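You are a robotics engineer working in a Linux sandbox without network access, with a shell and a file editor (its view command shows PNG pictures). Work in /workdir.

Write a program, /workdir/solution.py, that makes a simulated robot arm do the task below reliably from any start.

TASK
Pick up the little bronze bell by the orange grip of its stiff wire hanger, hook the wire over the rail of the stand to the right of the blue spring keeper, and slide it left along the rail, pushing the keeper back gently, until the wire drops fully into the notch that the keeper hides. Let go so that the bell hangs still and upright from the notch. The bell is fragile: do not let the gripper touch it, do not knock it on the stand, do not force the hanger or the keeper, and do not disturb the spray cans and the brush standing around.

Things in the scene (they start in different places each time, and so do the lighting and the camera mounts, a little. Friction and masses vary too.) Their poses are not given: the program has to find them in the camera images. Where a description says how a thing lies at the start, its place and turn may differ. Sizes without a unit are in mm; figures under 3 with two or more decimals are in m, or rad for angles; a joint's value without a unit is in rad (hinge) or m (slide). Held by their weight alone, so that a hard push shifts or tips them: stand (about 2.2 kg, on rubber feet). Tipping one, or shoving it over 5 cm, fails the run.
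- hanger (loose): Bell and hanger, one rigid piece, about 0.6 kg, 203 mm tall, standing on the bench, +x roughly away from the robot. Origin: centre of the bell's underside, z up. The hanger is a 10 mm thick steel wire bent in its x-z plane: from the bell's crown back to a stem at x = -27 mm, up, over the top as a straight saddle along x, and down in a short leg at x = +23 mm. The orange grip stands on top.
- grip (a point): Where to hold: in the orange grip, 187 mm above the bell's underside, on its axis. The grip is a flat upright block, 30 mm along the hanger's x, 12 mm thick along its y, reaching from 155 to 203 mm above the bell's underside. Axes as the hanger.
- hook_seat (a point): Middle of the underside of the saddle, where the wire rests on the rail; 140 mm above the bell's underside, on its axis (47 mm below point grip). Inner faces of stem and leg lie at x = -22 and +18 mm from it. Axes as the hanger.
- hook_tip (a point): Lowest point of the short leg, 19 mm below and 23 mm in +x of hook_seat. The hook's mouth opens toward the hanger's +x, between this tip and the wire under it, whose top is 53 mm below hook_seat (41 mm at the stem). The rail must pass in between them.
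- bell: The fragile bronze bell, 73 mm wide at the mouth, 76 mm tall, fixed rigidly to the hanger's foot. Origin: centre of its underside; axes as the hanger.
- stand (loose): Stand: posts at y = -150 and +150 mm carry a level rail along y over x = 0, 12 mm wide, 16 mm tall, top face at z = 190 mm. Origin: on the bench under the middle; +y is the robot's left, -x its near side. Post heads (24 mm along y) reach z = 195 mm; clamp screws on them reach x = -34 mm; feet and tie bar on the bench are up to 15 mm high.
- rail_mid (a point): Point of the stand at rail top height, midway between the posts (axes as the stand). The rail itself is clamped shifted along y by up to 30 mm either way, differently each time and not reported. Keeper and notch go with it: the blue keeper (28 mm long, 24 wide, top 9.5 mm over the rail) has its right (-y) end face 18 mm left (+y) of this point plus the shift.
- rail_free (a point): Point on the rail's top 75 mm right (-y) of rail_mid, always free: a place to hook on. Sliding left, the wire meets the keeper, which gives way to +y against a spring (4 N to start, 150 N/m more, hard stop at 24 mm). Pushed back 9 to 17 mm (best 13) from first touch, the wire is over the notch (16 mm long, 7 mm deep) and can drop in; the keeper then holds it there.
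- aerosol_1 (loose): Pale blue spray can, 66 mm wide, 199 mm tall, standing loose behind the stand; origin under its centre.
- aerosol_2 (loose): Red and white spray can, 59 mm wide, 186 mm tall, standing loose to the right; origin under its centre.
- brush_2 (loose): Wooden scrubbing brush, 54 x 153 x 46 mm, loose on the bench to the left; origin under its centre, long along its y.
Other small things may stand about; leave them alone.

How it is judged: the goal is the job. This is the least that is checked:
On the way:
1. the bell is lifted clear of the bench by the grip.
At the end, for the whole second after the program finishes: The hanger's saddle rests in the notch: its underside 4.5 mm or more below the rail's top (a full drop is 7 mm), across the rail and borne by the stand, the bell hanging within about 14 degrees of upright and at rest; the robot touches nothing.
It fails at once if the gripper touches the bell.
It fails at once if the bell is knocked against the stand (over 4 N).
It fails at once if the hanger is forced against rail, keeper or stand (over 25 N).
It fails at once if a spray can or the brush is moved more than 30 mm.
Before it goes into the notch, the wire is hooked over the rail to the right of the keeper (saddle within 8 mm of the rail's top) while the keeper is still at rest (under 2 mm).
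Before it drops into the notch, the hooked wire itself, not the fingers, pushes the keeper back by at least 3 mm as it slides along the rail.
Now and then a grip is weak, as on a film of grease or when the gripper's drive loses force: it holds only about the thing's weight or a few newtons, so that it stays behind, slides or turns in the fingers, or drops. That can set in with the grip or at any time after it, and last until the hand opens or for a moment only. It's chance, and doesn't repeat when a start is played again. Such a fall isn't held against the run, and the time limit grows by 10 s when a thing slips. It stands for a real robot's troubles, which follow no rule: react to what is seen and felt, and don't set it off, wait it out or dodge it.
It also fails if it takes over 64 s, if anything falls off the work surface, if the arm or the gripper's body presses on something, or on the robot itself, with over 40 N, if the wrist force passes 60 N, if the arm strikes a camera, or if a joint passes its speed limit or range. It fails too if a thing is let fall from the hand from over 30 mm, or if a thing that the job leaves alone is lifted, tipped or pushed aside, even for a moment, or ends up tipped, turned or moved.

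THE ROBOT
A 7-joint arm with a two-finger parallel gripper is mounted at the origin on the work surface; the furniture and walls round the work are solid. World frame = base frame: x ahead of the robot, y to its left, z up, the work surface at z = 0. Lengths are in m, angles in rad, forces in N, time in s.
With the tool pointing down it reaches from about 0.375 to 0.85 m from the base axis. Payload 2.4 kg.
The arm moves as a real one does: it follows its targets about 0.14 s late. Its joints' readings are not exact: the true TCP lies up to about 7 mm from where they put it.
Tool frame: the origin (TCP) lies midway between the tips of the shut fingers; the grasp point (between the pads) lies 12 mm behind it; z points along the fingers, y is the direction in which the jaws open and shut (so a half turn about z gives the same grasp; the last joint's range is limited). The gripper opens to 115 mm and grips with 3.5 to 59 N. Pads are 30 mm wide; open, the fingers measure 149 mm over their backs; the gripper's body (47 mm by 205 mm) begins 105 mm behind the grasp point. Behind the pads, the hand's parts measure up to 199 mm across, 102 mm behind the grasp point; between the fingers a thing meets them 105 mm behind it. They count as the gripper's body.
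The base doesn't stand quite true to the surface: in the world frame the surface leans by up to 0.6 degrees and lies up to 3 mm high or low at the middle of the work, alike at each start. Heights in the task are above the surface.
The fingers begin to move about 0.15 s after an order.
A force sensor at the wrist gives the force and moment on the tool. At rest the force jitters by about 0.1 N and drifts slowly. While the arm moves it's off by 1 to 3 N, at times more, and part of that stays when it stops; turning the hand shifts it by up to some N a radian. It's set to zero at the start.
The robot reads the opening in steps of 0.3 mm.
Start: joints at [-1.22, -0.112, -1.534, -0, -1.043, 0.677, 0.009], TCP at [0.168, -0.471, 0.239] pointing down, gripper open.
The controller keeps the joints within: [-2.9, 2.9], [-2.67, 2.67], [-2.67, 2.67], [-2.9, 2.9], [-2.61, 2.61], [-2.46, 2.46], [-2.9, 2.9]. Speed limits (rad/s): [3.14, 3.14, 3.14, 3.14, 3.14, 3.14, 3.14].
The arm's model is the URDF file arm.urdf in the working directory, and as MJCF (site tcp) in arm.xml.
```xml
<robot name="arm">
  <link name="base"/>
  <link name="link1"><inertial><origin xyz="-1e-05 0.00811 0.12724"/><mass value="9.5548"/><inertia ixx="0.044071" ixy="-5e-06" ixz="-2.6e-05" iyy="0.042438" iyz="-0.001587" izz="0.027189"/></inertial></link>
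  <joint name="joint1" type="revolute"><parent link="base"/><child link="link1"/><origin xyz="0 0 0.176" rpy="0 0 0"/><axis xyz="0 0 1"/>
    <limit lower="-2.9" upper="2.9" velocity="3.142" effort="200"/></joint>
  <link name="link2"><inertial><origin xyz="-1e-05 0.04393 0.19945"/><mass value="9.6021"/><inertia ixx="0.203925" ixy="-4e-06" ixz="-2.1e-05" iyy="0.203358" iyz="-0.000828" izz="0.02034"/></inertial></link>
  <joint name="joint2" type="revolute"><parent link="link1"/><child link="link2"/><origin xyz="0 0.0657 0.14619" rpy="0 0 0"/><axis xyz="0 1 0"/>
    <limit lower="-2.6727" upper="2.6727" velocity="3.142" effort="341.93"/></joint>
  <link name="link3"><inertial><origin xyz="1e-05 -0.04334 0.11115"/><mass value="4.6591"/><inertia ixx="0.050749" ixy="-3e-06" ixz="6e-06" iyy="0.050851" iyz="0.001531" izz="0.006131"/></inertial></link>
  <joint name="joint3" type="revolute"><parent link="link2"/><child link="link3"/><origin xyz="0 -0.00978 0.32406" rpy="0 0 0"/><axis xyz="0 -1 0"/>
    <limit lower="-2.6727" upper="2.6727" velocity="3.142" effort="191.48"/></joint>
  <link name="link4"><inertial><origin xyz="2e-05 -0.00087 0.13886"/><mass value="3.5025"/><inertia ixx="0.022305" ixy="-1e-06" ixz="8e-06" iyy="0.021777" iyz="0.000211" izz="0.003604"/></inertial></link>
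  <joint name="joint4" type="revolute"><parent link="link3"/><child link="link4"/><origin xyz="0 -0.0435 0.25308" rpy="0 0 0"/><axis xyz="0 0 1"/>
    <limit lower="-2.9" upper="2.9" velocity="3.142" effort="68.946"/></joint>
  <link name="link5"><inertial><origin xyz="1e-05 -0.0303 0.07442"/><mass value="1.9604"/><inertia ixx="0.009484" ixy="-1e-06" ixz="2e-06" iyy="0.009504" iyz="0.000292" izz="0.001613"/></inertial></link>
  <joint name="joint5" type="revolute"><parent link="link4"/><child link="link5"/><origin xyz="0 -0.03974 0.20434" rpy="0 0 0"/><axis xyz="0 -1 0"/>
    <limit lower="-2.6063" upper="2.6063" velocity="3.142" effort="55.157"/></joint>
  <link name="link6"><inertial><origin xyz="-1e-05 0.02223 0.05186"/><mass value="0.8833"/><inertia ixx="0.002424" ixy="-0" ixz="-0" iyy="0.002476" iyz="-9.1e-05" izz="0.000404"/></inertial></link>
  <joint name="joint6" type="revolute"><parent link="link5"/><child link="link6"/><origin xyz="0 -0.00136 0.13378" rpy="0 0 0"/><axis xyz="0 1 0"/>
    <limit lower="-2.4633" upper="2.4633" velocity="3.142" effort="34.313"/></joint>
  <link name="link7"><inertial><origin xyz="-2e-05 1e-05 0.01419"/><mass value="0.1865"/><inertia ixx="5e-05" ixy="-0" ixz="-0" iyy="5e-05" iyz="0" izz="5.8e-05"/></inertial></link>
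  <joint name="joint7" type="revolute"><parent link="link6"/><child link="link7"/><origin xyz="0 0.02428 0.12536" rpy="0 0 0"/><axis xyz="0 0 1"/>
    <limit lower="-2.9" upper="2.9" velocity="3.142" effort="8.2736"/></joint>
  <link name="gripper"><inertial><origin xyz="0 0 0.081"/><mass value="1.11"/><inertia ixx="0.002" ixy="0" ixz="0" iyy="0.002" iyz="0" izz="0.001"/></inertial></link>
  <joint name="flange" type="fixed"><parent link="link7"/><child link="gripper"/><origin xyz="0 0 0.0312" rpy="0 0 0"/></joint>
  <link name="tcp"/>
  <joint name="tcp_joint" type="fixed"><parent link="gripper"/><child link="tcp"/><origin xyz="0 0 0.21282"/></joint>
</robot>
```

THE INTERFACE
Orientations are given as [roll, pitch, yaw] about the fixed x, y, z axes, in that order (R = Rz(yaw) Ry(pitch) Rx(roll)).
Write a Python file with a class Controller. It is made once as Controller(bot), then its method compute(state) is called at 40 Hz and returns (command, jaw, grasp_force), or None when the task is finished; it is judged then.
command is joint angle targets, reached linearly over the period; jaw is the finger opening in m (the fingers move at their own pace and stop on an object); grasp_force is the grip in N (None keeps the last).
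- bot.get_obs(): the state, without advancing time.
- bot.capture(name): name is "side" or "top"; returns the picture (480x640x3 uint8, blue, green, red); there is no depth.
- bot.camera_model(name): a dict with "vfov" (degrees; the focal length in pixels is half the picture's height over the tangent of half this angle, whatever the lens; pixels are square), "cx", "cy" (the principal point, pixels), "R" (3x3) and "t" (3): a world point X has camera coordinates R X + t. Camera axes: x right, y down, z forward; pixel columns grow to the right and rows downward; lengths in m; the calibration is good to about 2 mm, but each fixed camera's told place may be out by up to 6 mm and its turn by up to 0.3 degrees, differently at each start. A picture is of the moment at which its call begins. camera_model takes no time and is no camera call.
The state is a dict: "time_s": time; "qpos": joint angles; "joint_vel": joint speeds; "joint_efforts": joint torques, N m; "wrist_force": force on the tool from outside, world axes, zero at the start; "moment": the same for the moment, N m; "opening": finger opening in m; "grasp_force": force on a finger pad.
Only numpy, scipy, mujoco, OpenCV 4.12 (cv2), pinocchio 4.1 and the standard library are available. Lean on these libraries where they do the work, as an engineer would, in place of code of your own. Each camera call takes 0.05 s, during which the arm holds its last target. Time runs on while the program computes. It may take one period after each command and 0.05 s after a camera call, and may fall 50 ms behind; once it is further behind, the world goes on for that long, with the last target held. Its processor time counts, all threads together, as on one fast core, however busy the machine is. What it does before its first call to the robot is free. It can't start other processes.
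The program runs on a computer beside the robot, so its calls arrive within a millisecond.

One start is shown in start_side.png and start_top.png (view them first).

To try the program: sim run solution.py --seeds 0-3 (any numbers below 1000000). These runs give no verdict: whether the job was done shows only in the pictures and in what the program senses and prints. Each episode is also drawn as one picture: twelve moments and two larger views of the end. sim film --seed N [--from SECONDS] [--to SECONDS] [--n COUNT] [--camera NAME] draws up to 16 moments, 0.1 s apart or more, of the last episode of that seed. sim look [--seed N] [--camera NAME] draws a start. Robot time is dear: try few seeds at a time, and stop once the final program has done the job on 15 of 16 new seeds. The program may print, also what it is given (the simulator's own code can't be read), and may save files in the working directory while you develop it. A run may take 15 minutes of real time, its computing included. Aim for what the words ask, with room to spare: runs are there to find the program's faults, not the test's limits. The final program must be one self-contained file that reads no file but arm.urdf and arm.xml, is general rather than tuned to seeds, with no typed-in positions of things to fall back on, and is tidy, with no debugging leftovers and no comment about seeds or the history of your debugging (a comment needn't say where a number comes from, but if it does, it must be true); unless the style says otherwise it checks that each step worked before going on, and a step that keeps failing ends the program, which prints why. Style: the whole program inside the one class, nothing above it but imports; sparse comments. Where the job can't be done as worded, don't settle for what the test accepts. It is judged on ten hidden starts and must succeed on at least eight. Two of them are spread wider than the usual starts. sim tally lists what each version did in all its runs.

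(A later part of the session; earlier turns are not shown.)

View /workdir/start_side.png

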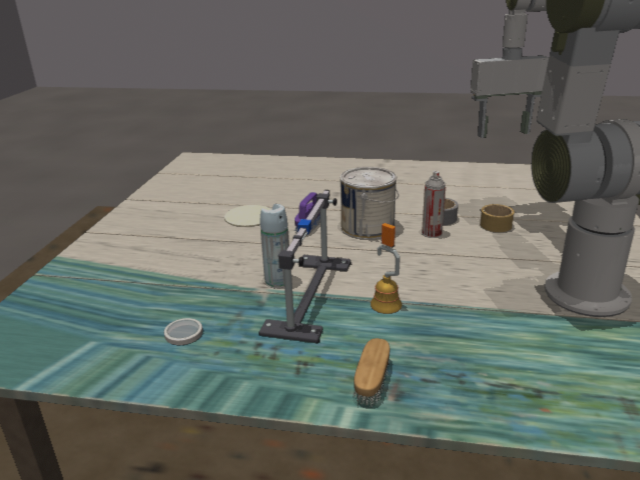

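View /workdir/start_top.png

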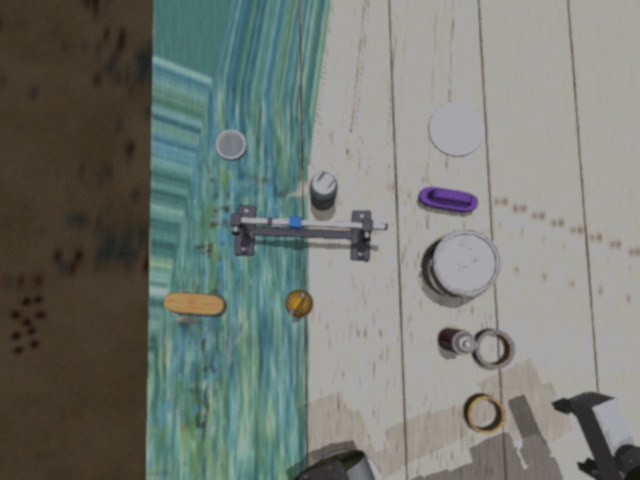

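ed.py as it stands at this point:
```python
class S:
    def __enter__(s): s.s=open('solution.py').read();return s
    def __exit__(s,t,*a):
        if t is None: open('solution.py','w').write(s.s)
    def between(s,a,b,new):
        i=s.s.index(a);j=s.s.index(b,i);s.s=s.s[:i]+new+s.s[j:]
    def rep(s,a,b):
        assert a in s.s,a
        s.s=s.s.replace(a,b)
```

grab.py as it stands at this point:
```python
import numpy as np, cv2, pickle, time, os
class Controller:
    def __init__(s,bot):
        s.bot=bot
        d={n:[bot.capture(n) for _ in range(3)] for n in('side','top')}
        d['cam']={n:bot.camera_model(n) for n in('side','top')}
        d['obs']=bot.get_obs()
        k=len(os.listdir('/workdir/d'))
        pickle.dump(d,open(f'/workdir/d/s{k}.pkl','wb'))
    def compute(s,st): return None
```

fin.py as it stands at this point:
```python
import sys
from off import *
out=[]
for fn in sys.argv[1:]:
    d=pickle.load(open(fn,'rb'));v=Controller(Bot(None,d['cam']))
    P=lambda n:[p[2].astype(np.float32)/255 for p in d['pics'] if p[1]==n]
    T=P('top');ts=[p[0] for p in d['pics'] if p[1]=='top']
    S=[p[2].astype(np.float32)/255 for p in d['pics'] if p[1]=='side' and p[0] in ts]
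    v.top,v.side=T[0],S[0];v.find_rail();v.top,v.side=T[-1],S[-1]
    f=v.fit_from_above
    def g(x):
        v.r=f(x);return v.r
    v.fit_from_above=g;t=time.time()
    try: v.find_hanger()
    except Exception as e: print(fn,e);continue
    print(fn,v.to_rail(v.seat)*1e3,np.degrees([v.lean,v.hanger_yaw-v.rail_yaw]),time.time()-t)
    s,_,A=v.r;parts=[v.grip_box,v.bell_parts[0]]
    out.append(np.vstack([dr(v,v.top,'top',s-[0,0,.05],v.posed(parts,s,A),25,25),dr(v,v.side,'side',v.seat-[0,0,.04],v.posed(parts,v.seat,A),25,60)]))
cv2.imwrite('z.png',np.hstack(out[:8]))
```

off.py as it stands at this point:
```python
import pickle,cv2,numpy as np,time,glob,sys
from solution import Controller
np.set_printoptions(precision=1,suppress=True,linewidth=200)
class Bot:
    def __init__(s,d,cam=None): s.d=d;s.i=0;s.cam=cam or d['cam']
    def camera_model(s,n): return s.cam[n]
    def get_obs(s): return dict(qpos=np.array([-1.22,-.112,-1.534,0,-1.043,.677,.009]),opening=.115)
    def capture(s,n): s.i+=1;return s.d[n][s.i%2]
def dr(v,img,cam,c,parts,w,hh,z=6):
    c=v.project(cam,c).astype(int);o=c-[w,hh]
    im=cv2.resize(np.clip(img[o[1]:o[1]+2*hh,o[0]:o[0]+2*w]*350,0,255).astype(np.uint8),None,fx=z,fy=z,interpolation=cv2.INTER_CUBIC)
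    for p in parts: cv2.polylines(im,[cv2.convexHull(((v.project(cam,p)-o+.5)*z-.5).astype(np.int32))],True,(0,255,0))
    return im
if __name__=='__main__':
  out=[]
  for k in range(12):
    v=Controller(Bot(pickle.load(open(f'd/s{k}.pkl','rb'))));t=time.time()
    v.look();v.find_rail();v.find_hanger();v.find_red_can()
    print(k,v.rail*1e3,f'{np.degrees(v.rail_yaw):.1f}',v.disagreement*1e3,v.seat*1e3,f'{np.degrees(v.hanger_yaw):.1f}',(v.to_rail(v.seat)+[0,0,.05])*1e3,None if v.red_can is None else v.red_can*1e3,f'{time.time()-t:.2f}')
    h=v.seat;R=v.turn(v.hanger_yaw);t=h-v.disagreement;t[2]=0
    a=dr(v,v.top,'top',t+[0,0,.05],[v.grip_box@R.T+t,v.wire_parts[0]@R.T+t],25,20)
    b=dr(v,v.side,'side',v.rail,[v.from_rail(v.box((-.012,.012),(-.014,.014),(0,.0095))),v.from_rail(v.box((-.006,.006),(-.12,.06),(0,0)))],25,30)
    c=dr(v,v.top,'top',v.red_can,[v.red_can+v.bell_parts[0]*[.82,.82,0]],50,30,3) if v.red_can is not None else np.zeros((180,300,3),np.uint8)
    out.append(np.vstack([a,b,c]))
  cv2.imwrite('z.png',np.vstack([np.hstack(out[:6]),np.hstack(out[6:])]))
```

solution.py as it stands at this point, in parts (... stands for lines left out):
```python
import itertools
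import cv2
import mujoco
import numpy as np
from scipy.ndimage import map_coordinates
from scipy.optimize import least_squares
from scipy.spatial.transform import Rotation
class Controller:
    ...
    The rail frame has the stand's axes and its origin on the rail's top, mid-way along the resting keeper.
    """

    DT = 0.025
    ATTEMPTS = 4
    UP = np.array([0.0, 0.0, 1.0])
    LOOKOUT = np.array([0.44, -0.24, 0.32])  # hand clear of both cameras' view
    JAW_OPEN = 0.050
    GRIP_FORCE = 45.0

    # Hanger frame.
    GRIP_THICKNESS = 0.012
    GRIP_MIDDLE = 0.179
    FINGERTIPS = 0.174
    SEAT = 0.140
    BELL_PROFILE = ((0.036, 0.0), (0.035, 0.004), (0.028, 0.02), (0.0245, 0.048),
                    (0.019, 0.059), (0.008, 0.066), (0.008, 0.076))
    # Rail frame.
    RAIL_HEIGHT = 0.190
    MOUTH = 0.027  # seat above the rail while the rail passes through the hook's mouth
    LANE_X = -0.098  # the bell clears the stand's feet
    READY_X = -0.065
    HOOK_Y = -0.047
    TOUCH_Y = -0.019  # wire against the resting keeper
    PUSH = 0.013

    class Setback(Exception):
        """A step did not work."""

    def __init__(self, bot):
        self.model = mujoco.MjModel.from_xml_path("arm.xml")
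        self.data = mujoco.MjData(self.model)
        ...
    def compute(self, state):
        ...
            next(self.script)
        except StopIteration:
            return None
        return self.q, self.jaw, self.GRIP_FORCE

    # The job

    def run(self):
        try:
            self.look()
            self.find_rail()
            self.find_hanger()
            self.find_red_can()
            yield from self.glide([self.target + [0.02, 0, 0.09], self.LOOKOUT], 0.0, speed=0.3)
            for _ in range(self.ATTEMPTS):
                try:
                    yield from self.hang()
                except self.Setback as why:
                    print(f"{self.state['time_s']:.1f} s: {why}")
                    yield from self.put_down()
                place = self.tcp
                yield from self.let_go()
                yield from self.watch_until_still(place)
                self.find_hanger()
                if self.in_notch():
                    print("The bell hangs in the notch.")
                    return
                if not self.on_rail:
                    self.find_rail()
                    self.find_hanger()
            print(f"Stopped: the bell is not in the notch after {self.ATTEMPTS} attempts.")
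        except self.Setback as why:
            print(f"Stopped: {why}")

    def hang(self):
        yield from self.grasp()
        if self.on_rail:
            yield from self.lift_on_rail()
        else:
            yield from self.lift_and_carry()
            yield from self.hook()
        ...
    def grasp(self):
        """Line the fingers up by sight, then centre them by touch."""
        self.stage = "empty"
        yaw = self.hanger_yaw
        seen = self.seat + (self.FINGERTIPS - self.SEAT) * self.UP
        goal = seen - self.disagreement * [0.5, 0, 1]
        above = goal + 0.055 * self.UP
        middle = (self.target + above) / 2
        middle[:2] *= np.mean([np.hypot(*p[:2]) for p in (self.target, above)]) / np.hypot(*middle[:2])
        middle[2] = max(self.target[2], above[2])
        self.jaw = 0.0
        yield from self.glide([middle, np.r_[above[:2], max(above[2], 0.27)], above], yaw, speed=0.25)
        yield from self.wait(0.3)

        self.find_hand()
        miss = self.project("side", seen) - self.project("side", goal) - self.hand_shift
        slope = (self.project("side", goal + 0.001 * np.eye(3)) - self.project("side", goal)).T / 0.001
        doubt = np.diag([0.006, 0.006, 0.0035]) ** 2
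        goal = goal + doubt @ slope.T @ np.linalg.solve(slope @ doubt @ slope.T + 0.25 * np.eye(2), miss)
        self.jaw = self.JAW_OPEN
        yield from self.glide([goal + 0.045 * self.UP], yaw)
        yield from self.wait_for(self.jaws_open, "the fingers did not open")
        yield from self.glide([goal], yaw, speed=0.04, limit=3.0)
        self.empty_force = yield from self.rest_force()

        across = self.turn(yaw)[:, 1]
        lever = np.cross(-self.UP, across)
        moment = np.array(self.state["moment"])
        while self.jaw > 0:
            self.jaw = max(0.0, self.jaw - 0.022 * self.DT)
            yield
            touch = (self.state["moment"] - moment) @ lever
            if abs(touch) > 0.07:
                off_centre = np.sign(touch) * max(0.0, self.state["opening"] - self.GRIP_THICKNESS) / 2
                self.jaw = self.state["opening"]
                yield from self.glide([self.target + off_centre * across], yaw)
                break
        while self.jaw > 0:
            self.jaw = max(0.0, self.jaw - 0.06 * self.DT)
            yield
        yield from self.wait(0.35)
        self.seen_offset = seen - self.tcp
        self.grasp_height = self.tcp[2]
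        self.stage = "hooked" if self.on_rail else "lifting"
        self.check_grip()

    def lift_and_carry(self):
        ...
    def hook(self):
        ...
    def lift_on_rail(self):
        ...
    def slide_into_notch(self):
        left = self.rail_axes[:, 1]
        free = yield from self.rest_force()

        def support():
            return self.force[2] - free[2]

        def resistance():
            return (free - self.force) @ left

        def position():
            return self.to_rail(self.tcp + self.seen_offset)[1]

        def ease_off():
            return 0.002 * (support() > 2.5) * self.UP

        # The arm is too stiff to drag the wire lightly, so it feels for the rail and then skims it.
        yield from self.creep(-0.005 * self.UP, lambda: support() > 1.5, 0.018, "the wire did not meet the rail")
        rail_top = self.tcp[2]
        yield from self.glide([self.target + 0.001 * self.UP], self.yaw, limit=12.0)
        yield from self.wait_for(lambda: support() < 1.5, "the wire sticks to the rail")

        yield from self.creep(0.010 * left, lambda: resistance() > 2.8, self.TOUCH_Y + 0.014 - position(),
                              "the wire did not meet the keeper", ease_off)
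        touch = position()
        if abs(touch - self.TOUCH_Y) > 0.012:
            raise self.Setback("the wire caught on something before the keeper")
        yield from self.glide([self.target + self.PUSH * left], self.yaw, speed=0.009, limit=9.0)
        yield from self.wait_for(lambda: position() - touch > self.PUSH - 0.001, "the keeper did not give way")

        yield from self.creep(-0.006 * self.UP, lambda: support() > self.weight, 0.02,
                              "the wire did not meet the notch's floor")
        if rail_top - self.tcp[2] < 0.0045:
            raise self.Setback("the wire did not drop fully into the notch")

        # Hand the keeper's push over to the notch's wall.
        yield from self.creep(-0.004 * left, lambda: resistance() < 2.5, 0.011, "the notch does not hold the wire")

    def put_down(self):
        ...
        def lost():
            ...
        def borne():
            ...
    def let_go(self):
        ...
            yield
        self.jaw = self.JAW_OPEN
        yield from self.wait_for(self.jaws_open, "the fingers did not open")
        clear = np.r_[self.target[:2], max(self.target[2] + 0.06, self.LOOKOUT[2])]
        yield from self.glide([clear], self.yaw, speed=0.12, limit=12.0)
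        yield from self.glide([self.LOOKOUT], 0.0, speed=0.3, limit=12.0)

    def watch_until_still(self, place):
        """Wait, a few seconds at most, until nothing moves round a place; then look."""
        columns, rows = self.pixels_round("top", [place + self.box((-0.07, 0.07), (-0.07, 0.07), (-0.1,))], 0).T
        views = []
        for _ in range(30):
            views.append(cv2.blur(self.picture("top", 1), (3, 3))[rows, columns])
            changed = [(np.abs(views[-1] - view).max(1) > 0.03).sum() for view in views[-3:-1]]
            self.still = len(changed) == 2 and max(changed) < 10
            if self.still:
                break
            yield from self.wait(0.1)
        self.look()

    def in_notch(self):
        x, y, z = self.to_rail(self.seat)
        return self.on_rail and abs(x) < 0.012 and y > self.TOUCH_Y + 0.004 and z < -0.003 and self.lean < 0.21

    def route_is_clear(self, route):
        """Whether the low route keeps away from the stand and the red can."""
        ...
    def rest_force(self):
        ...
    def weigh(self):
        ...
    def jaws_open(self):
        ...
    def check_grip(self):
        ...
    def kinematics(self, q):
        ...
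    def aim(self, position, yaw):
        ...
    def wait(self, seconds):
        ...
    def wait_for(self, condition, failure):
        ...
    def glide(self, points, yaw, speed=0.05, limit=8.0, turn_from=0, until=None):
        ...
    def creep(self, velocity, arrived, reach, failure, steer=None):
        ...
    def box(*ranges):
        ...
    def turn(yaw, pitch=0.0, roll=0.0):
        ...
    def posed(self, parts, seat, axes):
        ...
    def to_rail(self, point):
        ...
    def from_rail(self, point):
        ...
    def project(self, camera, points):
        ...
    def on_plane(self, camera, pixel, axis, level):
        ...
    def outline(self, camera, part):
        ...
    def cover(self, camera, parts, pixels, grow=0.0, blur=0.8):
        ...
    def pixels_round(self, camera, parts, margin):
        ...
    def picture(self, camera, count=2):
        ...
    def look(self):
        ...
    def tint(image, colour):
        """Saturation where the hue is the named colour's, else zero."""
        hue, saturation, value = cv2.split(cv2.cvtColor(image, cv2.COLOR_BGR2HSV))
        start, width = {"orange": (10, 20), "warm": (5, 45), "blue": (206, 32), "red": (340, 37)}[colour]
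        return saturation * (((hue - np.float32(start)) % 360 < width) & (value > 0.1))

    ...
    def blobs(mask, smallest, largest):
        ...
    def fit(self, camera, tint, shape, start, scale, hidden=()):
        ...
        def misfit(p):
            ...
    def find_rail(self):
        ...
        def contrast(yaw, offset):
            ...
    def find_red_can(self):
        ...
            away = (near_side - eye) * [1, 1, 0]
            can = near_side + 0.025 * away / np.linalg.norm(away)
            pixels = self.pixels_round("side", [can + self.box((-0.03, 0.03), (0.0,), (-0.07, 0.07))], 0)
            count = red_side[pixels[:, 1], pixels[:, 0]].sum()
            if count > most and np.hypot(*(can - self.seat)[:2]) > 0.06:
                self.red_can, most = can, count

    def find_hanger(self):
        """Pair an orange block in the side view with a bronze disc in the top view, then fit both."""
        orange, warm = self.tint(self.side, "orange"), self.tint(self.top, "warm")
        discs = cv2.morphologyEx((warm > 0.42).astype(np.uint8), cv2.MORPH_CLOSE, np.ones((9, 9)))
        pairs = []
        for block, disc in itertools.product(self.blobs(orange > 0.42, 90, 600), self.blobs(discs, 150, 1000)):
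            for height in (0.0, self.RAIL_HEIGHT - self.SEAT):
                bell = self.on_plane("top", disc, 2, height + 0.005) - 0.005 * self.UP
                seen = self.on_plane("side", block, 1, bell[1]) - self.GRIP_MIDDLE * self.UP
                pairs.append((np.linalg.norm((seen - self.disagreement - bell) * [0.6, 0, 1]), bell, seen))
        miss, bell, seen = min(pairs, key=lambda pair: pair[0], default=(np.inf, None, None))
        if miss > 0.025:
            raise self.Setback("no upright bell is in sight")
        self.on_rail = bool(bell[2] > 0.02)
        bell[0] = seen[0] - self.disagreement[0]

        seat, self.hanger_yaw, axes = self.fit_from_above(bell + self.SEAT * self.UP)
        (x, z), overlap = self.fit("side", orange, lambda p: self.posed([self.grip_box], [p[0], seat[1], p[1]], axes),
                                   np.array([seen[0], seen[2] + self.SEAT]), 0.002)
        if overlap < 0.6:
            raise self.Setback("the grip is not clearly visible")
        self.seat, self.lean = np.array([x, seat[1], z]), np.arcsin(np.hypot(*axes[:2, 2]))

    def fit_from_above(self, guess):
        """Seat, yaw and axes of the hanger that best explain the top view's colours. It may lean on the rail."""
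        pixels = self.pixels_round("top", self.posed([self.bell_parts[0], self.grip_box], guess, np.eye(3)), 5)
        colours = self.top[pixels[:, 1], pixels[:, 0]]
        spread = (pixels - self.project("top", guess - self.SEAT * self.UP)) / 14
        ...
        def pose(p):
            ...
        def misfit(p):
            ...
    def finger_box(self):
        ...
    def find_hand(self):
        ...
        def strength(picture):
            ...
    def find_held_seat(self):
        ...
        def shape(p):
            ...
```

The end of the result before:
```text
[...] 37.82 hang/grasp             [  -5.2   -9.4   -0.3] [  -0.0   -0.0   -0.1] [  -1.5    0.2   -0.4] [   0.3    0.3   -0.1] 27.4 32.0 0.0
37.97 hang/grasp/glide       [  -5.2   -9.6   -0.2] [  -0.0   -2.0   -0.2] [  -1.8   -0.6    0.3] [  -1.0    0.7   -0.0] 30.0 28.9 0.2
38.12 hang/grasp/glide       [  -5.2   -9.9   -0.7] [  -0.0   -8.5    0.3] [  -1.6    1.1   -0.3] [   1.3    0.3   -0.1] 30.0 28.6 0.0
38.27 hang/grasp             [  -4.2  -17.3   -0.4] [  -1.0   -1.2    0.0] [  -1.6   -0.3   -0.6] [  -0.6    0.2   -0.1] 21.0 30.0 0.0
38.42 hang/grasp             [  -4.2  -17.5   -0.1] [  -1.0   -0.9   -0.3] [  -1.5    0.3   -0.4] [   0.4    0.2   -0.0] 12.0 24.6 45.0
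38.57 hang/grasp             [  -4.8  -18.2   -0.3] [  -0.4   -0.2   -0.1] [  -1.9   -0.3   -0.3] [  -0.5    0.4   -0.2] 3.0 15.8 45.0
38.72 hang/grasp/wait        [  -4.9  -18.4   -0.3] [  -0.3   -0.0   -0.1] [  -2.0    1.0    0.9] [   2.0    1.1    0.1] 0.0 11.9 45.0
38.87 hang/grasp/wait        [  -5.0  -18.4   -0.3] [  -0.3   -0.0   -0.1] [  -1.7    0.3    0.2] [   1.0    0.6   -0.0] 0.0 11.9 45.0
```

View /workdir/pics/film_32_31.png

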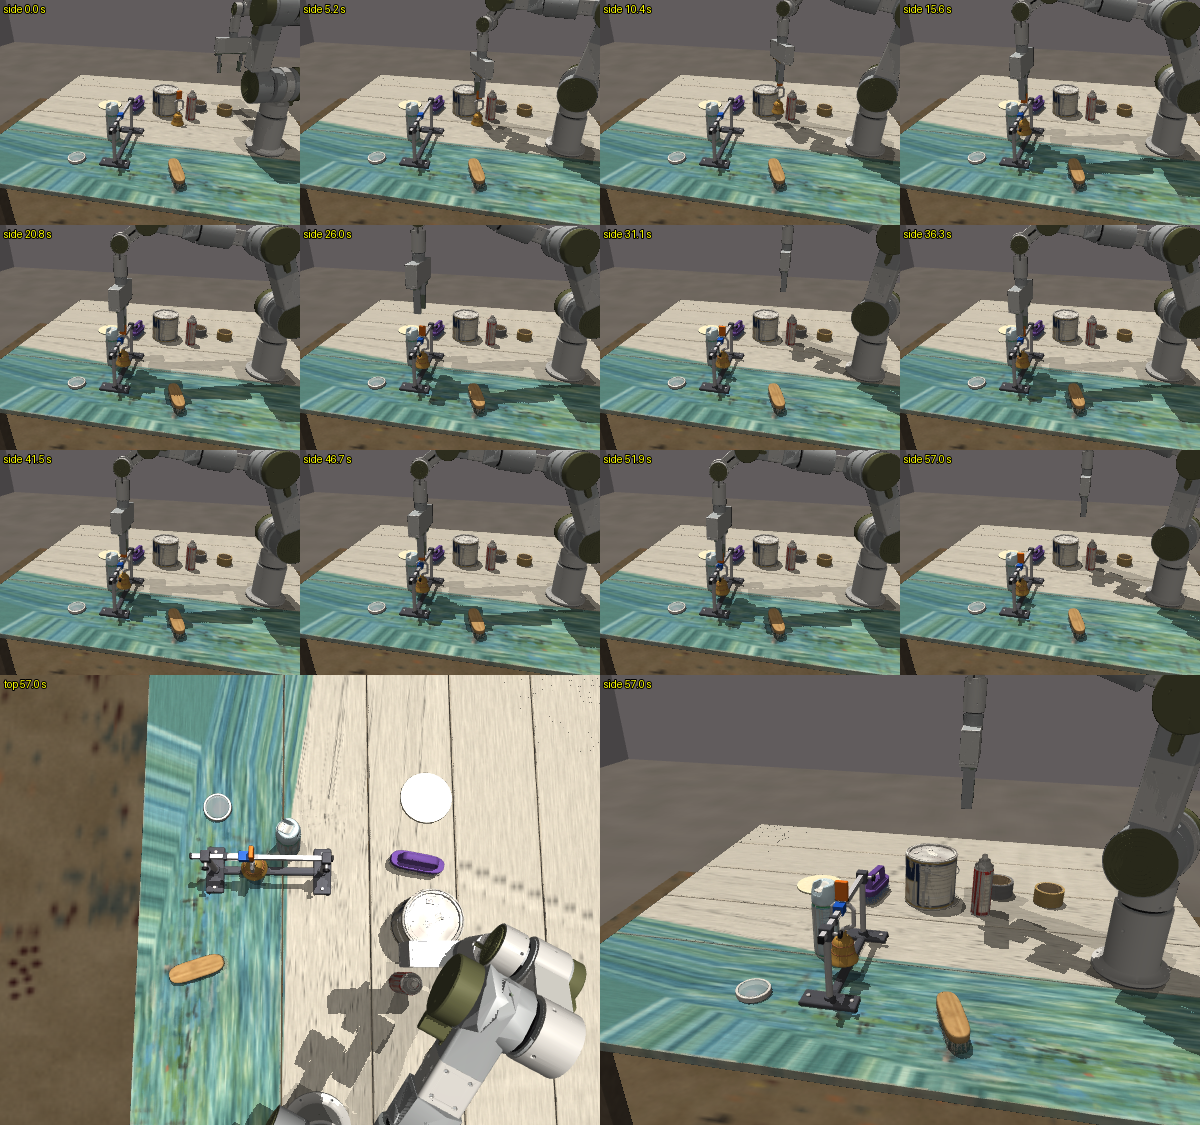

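```bash
cd /workdir; python - <<'E'
from ed import S
with S() as s:
    s.rep("    PUSH = 0.013\n","    PUSH = 0.014  # as commanded; the arm gives about 1 mm\n")
    s.rep("self.PUSH - 0.001","self.PUSH - 0.003")
    s.rep("JAW_OPEN = 0.050","JAW_OPEN = 0.056")
    s.rep('"orange": (10, 20)','"orange": (14, 16)')
    s.between('    def run(self)','    def hang','''    def run(self):
        try:
            self.look()
            self.find_rail()
            self.find_hanger()
            self.find_red_can()
            self.seen_offset = self.disagreement * [0.5, 0, 1]  # seen frame less arm frame; each grasp refines it
            yield from self.glide([self.target + [0.02, 0, 0.09], self.LOOKOUT], 0.0, speed=0.3)
            for _ in range(self.ATTEMPTS):
                try:
                    yield from self.hang()
                except self.Setback as why:
                    print(f"{self.state['time_s']:.1f} s: {why}")
                    yield from self.put_down()
                place = self.tcp
                yield from self.let_go()
                still = yield from self.comes_to_rest(place, 1.0)
                self.look()
                self.find_hanger()
                if self.in_notch():
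                    if not (still or (yield from self.comes_to_rest(place, 6.0))):
                        raise self.Setback("the bell is in the notch but still swings")
                    print("The bell hangs still in the notch.")
                    return
            raise self.Setback(f"the bell is not in the notch after {self.ATTEMPTS} attempts")
        except self.Setback as why:
            print(f"Stopped: {why}")

''')
    s.rep("goal = seen - self.disagreement * [0.5, 0, 1]","goal = seen - self.seen_offset")
    s.between('    def watch_until_still','    def in_notch','''    def comes_to_rest(self, place, seconds):
        """Whether the top view round a place stops changing within the given time."""
        columns, rows = self.pixels_round("top", [place + self.box((-0.07, 0.07), (-0.07, 0.07), (-0.1,))], 0).T
        views, end = [], self.state["time_s"] + seconds
        while self.state["time_s"] < end:
            views.append(cv2.blur(self.picture("top", 1), (3, 3))[rows, columns])
            changed = [(np.abs(views[-1] - view).max(1) > 0.03).sum() for view in views[-3:-1]]
            if len(changed) == 2 and max(changed) < 10:
                return True
            yield from self.wait(0.1)
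        return False

''')
    s.between('    def find_hanger','        seat, self.hanger_yaw, axes','''    def find_hanger(self):
        """Find an orange block in the side view with a bronze disc under it in the top view, then fit both."""
        orange = self.tint(self.side, "orange")
        radius = np.hypot(*np.mgrid[-19:20, -19:20])
        disc, ring = radius < 14, (radius > 16) & (radius < 19.5)
        bronze = (self.tint(self.top, "warm") > 0.4).astype(np.float32)
        discs = cv2.filter2D(bronze, -1, disc / disc.sum() - ring / ring.sum())
        candidates = []
        for block, on_rail in itertools.product(self.blobs(orange > 0.4, 90, 650), (False, True)):
            height = self.RAIL_HEIGHT - self.SEAT - 0.003 if on_rail else 0.0
            middle = self.on_plane("side", block, 2, height + self.GRIP_MIDDLE + self.disagreement[2])
            if on_rail and abs(self.to_rail(middle)[0]) > 0.03:
                continue
            bells = middle - self.GRIP_MIDDLE * self.UP - self.disagreement + np.arange(-12, 13)[:, None] * [0, 0.002, 0]
            scores = map_coordinates(discs, self.project("top", bells).T[::-1], order=1)
            candidates.append((scores.max(), bells[scores.argmax()], block, on_rail))
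        if not candidates or max(c[0] for c in candidates) < 0.2:
            raise self.Setback("no upright bell is in sight")
        _, bell, block, self.on_rail = max(candidates, key=lambda c: c[0])
        seen = self.on_plane("side", block, 1, bell[1]) - self.GRIP_MIDDLE * self.UP
        bell[0] = seen[0] - self.disagreement[0]

''')
E
sed -i 's/range(3)/range(2)/; s#k=len.*#k=f"{time.time()%1e5:.4f}"#' grab.py; sim run grab.py --seeds 100-139 | tail -1
cat > off2.py <<'E'
from off import *
out=[]
for fn in sorted(glob.glob('d/*.pkl')):
    v=Controller(Bot(pickle.load(open(fn,'rb'))));ov=[];f=v.fit
    def g(*a):
        r=f(*a);ov.append(round(r[1],2));return r
    v.fit=g
    try: v.look();v.find_rail();v.find_hanger();v.find_red_can()
    except Exception as e: print(fn,'FAIL',e);continue
    k=v.project('top',v.rail-v.disagreement+[0,0,.008]).round().astype(int);k2=v.project('side',v.rail+[0,0,.008]).round().astype(int)
    sat=[float(np.median(v.tint(i,'blue')[p[1]-2:p[1]+3,p[0]-2:p[0]+3]).round(2)) for i,p in((v.top,k),(v.side,k2))]
    print(fn[2:12],(v.rail*1e3)[:2],f'{np.degrees(v.rail_yaw):.1f}',(v.seat*1e3)[:2],f'{np.degrees(v.hanger_yaw):.0f}',(v.to_rail(v.seat)+[0,0,.05])*1e3,None if v.red_can is None else v.red_can[:2]*1e3,np.array(ov+sat)*100)
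    R=v.turn(v.hanger_yaw);t=v.seat-v.disagreement;t[2]=0
    parts=[v.wire_parts[0]@R.T+t,v.from_rail(v.box((-.006,.006),(-.12,.06),(0,)))-v.disagreement]
    if v.red_can is not None: parts.append(v.red_can*[1,1,0]+v.bell_parts[0]*[.82,.82,0])
    out.append(dr(v,v.top,'top',np.array([.55,0,.1]),parts,150,112,1))
out+=[out[0]*0]*(-len(out)%7)
cv2.imwrite('z.png',np.vstack([np.hstack(out[i:i+7]) for i in range(0,len(out),7)]))
E
OMP_NUM_THREADS=1 python off2.py;  OMP_NUM_THREADS=1 python fin.py e/r2*.pkl
```

```text
40 run
s0.pkl [649.5 166.1] 10.2 [558.4 164. ] 8 [-90.   14.1  -0.9] [ 368.7 -259.2] [76. 89. 78. 76.]
s1.pkl [684.1 153.6] -11.2 [446.3 173.9] 36 [-237.2  -26.6   -0.4] [ 353.5 -264.6] [70. 88. 78. 78.]
s10.pkl [671.   66.9] -8.2 [518.6 141.2] -7 [-161.5   51.6   -2.3] [ 365.  -248.3] [72. 90. 68. 53.]
s11.pkl [695.8  75.3] -5.8 [567.5 -31.1] -20 [-117.  -118.7   -0.1] [ 353.7 -269. ] [73. 87. 82. 61.]
s2.pkl [661.2 120.8] 2.5 [470.9  13.5] 26 [-194.7  -98.9   -0.5] [ 383.5 -243.2] [71. 88. 69. 76.]
s24402.699 [615.6 145. ] -4.8 [470.2  30.7] -2 [-135.5 -125.9   -0.7] [ 405.3 -250.1] [76. 89. 69. 63.]
s24403.399 [680.1 211.1] 2.2 [588.5 193.6] 21 [-92.3 -13.8  -0.8] [ 395.2 -256.1] [73. 88. 77. 78.]
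s24403.741 [644.5  74.7] 8.5 [464.1 -66.9] -12 [-199.4 -113.4   -0.7] [ 405.2 -205.8] [70. 88. 74. 78.]
s24405.369 [634.9 125.5] -10.5 [463.5  85.5] 10 [-161.2  -70.6   -2.1] [ 356.3 -246.6] [70. 88. 66. 78.]
s24408.869 [691.3 213. ] -8.5 [462.7   8.3] -2 [-195.9 -236.2    1.1] [ 375.6 -268.6] [73. 88. 79. 78.]
s24410.928 [668.6 200.9] -0.2 [408.3 159. ] 3 [-260.1  -43.1   -0. ] [ 388.4 -236.4] [73. 87. 68. 78.]
s24412.033 [699.5 174.2] -1.2 [553.6 -84.6] -26 [-140.3 -262.     2.7] [ 352.5 -279.6] [76. 86. 81. 57.]
s24412.127 [634.7 191.6] 5.5 [531.3  99. ] -30 [-111.8  -82.2    0.6] [ 345.8 -240.5] [73. 88. 81. 79.]
s24415.799 [656.8 103.3] -3.5 [498.3  53.1] 15 [-155.2  -59.8   -3.2] [ 334.8 -195.2] [70. 88. 75. 78.]
s24417.897 [703.  88.] -3.8 [482.7  15.2] 3 [-215.1  -87.1   -2.8] [ 373.6 -255.7] [70. 88. 76. 78.]
s24418.422 [686.2 217.7] 0.0 [504.4 -50.1] -11 [-181.8 -267.8    2.1] [ 364.7 -282.1] [77. 88. 82. 76.]
s24418.726 [669.7 180.1] 4.2 [538.2  30.5] -42 [-142.2 -139.4   -0.6] [ 366.6 -247.8] [74. 87. 80. 74.]
s24422.946 [615.9 112.2] -11.0 [444.2 121.4] -2 [-170.3  -23.7   -2.6] [ 393.3 -182. ] [73. 89. 78. 77.]
s24424.575 [684.5 119.3] 2.5 [486.4  67.9] -22 [-200.1  -42.6   -0.3] [ 390.2 -247.2] [70. 88. 68. 78.]
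s24425.973 [600.8  77.7] 7.3 [440.3 -25.1] -16 [-172.2  -81.8   -1.9] [ 336.7 -247.5] [72. 88. 74. 69.]
s24426.139 [683.8  77.9] 4.8 [498.  -12.8] 1 [-192.7  -75.    -1.2] [ 364.3 -285.1] [73. 88. 71. 78.]
s24430.469 [645.8 229.1] 10.2 [451.3 -52.5] 7 [-241.5 -242.5   -0.4] [ 399.3 -284.3] [76. 87. 72. 78.]
s24431.302 [565.8 206.9] -3.2 [423.6 -32.6] -23 [-128.4 -247.2   -1.3] [ 363.1 -184.3] [78. 87. 81. 66.]
s24434.019 [585.5 194.2] -8.5 [482.1  97.3] 4 [ -88.  -111.2   -0.1] [ 355.6 -203.7] [72. 88. 73. 78.]
s24434.038 [662.5 138.1] -6.5 [482.9  47.4] 8 [-168.2 -110.5   -1.8] [ 341.3 -226.6] [69. 88. 80. 79.]
s24438.332 [710.4 100. ] 1.5 [431.4  13. ] -40 [-281.2  -79.7   -2.8] [ 327.7 -248.4] [72. 87. 73. 76.]
s24440.233 [660.8 148.1] 3.7 [528.3   0.8] 5 [-141.9 -138.4    0.1] [ 339.5 -224.6] [73. 89. 74. 79.]
s24440.766 [648.9  72.9] -6.8 [533.7  34.9] 32 [-109.9  -51.3   -1.8] [ 353.5 -246.9] [69. 89. 68. 78.]
s24443.039 [693.4  81.2] -7.3 [568.3 160.5] 38 [-134.1   62.9   -0.9] [ 384.1 -200.1] [72. 89. 81. 77.]
s24444.751 [652.7 277.5] 5.5 [ 438.1 -125.1] -19 [-252.2 -380.2    3.1] [ 348.3 -217.3] [76. 86. 76. 73.]
s24446.207 [672.1 169.3] -7.3 [464.5  93. ] -11 [-196.4 -101.8   -1. ] [ 389.9 -271.1] [72. 88. 72. 79.]
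s24448.389 [669.5  77.2] 10.8 [434.8  83.5] 17 [-229.4   50.    -3.6] [ 369.4 -259.9] [74. 88. 78. 77.]
s24450.350 [685.4  96.1] 9.2 [508.4 209.6] -21 [-156.5  140.5   -1.6] [ 359.8 -201.3] [73. 89. 75. 78.]
s24451.623 [645.7  20.5] -2.0 [524.5   6.2] 3 [-120.6  -18.5   -2.6] [ 396.3 -256.7] [70. 88. 78. 77.]
s24453.186 [676.2  60.4] 9.5 [505.9 157.4] 10 [-152.   123.8   -2.5] [ 345.6 -249.4] [74. 89. 72. 63.]
s24456.404 [576.3 177.4] -2.5 [ 554.9 -133.4] -1 [  -7.9 -311.5    0.5] [ 354.6 -212.1] [75. 85. 72. 79.]
s24457.468 [656.4 143.4] -8.0 [441.7 191.2] 22 [-219.3   17.5   -2.5] [ 323.6 -212.8] [70. 89. 72. 77.]
s24460.036 [676.9 154. ] 8.8 [436.3  35.8] 17 [-255.7  -80.2    0.8] [ 386.2 -239.9] [77. 88. 80. 67.]
s24460.241 [588.1 194.5] 1.5 [459.2 162.9] -5 [-129.7  -28.2   -0. ] [ 381.1 -279.6] [76. 89. 75. 76.]
s24463.530 [697.6 116.3] 11.5 [396.8 137.2] 43 [-290.5   80.5   -3.3] [ 374.6 -251.9] [75. 87. 74. 75.]
s24463.760 [680.9 206.5] 6.3 [487.8  90.6] -1 [-204.6  -94.2   -0.2] [ 385.8 -269.4] [73. 89. 79. 78.]
s24467.498 [650.2 184.8] 2.8 [436.5 163.9] -0 [-214.5  -10.7   -1.3] [ 363.8 -269.6] [73. 90. 69. 59.]
s24467.673 [609.6 165.6] -3.2 [396.1 198.4] -18 [-215.1   20.6   -2.1] [ 375.5 -231.3] [74. 90. 71. 79.]
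s24469.639 [629.5 241.5] 10.0 [565.  154.1] 4 [-78.8 -74.8  -0.3] [ 386.4 -281.1] [77. 88. 72. 77.]
s24469.877 [707.5  85.7] -9.5 [528.  149.7] 3 [-187.6   33.6   -2.2] [ 384.3 -257.5] [69. 89. 73. 78.]
s3.pkl [622.3 203.4] -9.5 [ 566.5 -131.8] -36 [   0.3 -339.8    0. ] [ 395.9 -276.6] [74. 86. 72. 77.]
s4.pkl [627. 198.] -5.5 [538.5 -54.8] -14 [ -63.9 -260.1    0.8] [ 396.8 -190. ] [73. 88. 76. 78.]
s5.pkl [696.  125.4] -10.0 [394.4 202.1] 32 [-310.4   23.2   -1.1] [ 405.7 -198.3] [71. 87. 77. 65.]
s6.pkl [618.5 144.5] -3.0 [469.4 -28.7] 15 [-139.9 -180.8   -1.8] [ 398.3 -203.4] [73. 88. 68. 79.]
s7.pkl [637.4 150.7] -6.2 [466.7  21.5] 35 [-155.6 -147.    -1. ] [ 349.9 -271.5] [73. 89. 78. 75.]
s8.pkl [539.7 103.5] 5.8 [474.3   3.4] -19 [-75.1 -93.    0.2] [ 337.7 -245.9] [70. 89. 72. 58.]
s9.pkl [655.2 218. ] 6.2 [479.7 112.6] -28 [-186.   -85.7   -0.4] [ 399.1 -213.2] [73. 89. 70. 63.]
e/r23749.9906.pkl [ 1.1 -8.  -6.5] [ 1.  -2.6] 0.14201569557189941
e/r23750.0126.pkl [-0.3 -7.7 -5.3] [1.  0.5] 0.16051054000854492
e/r23750.0498.pkl [ 2.2 -9.3 -6.5] [ 0.6 -4. ] 0.20085644721984863
e/r23750.1017.pkl [-2.5 -6.8 -5.4] [ 1.1 -2.5] 0.1838974952697754
e/r23797.2365.pkl [ 0.5 -7.3 -5.5] [1.3 0.4] 0.17445707321166992
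e/r23797.6279.pkl [-0.  -8.4 -6.3] [ 0.9 -0.6] 0.18909478187561035
e/r23799.2258.pkl [ 1.2 -8.3 -6. ] [0.9 1.3] 0.15552282333374023
e/r23808.2282.pkl [ 0.8 -7.6 -5.7] [1.1 0.3] 0.14101815223693848
e/r23938.0331.pkl [ 1.9 -9.2 -6.4] [1.2 1.8] 0.144697904586792
e/r24011.5581.pkl [-0.3 -7.1 -5.8] [ 1.1 -0.9] 0.16790461540222168
e/r24116.2377.pkl [ 1.2 -7.4 -6.3] [ 2.1 -1.5] 0.12179350852966309
e/r24200.4840.pkl [ 0.2 -8.7 -6.4] [0.9 0.7] 0.1472020149230957
```

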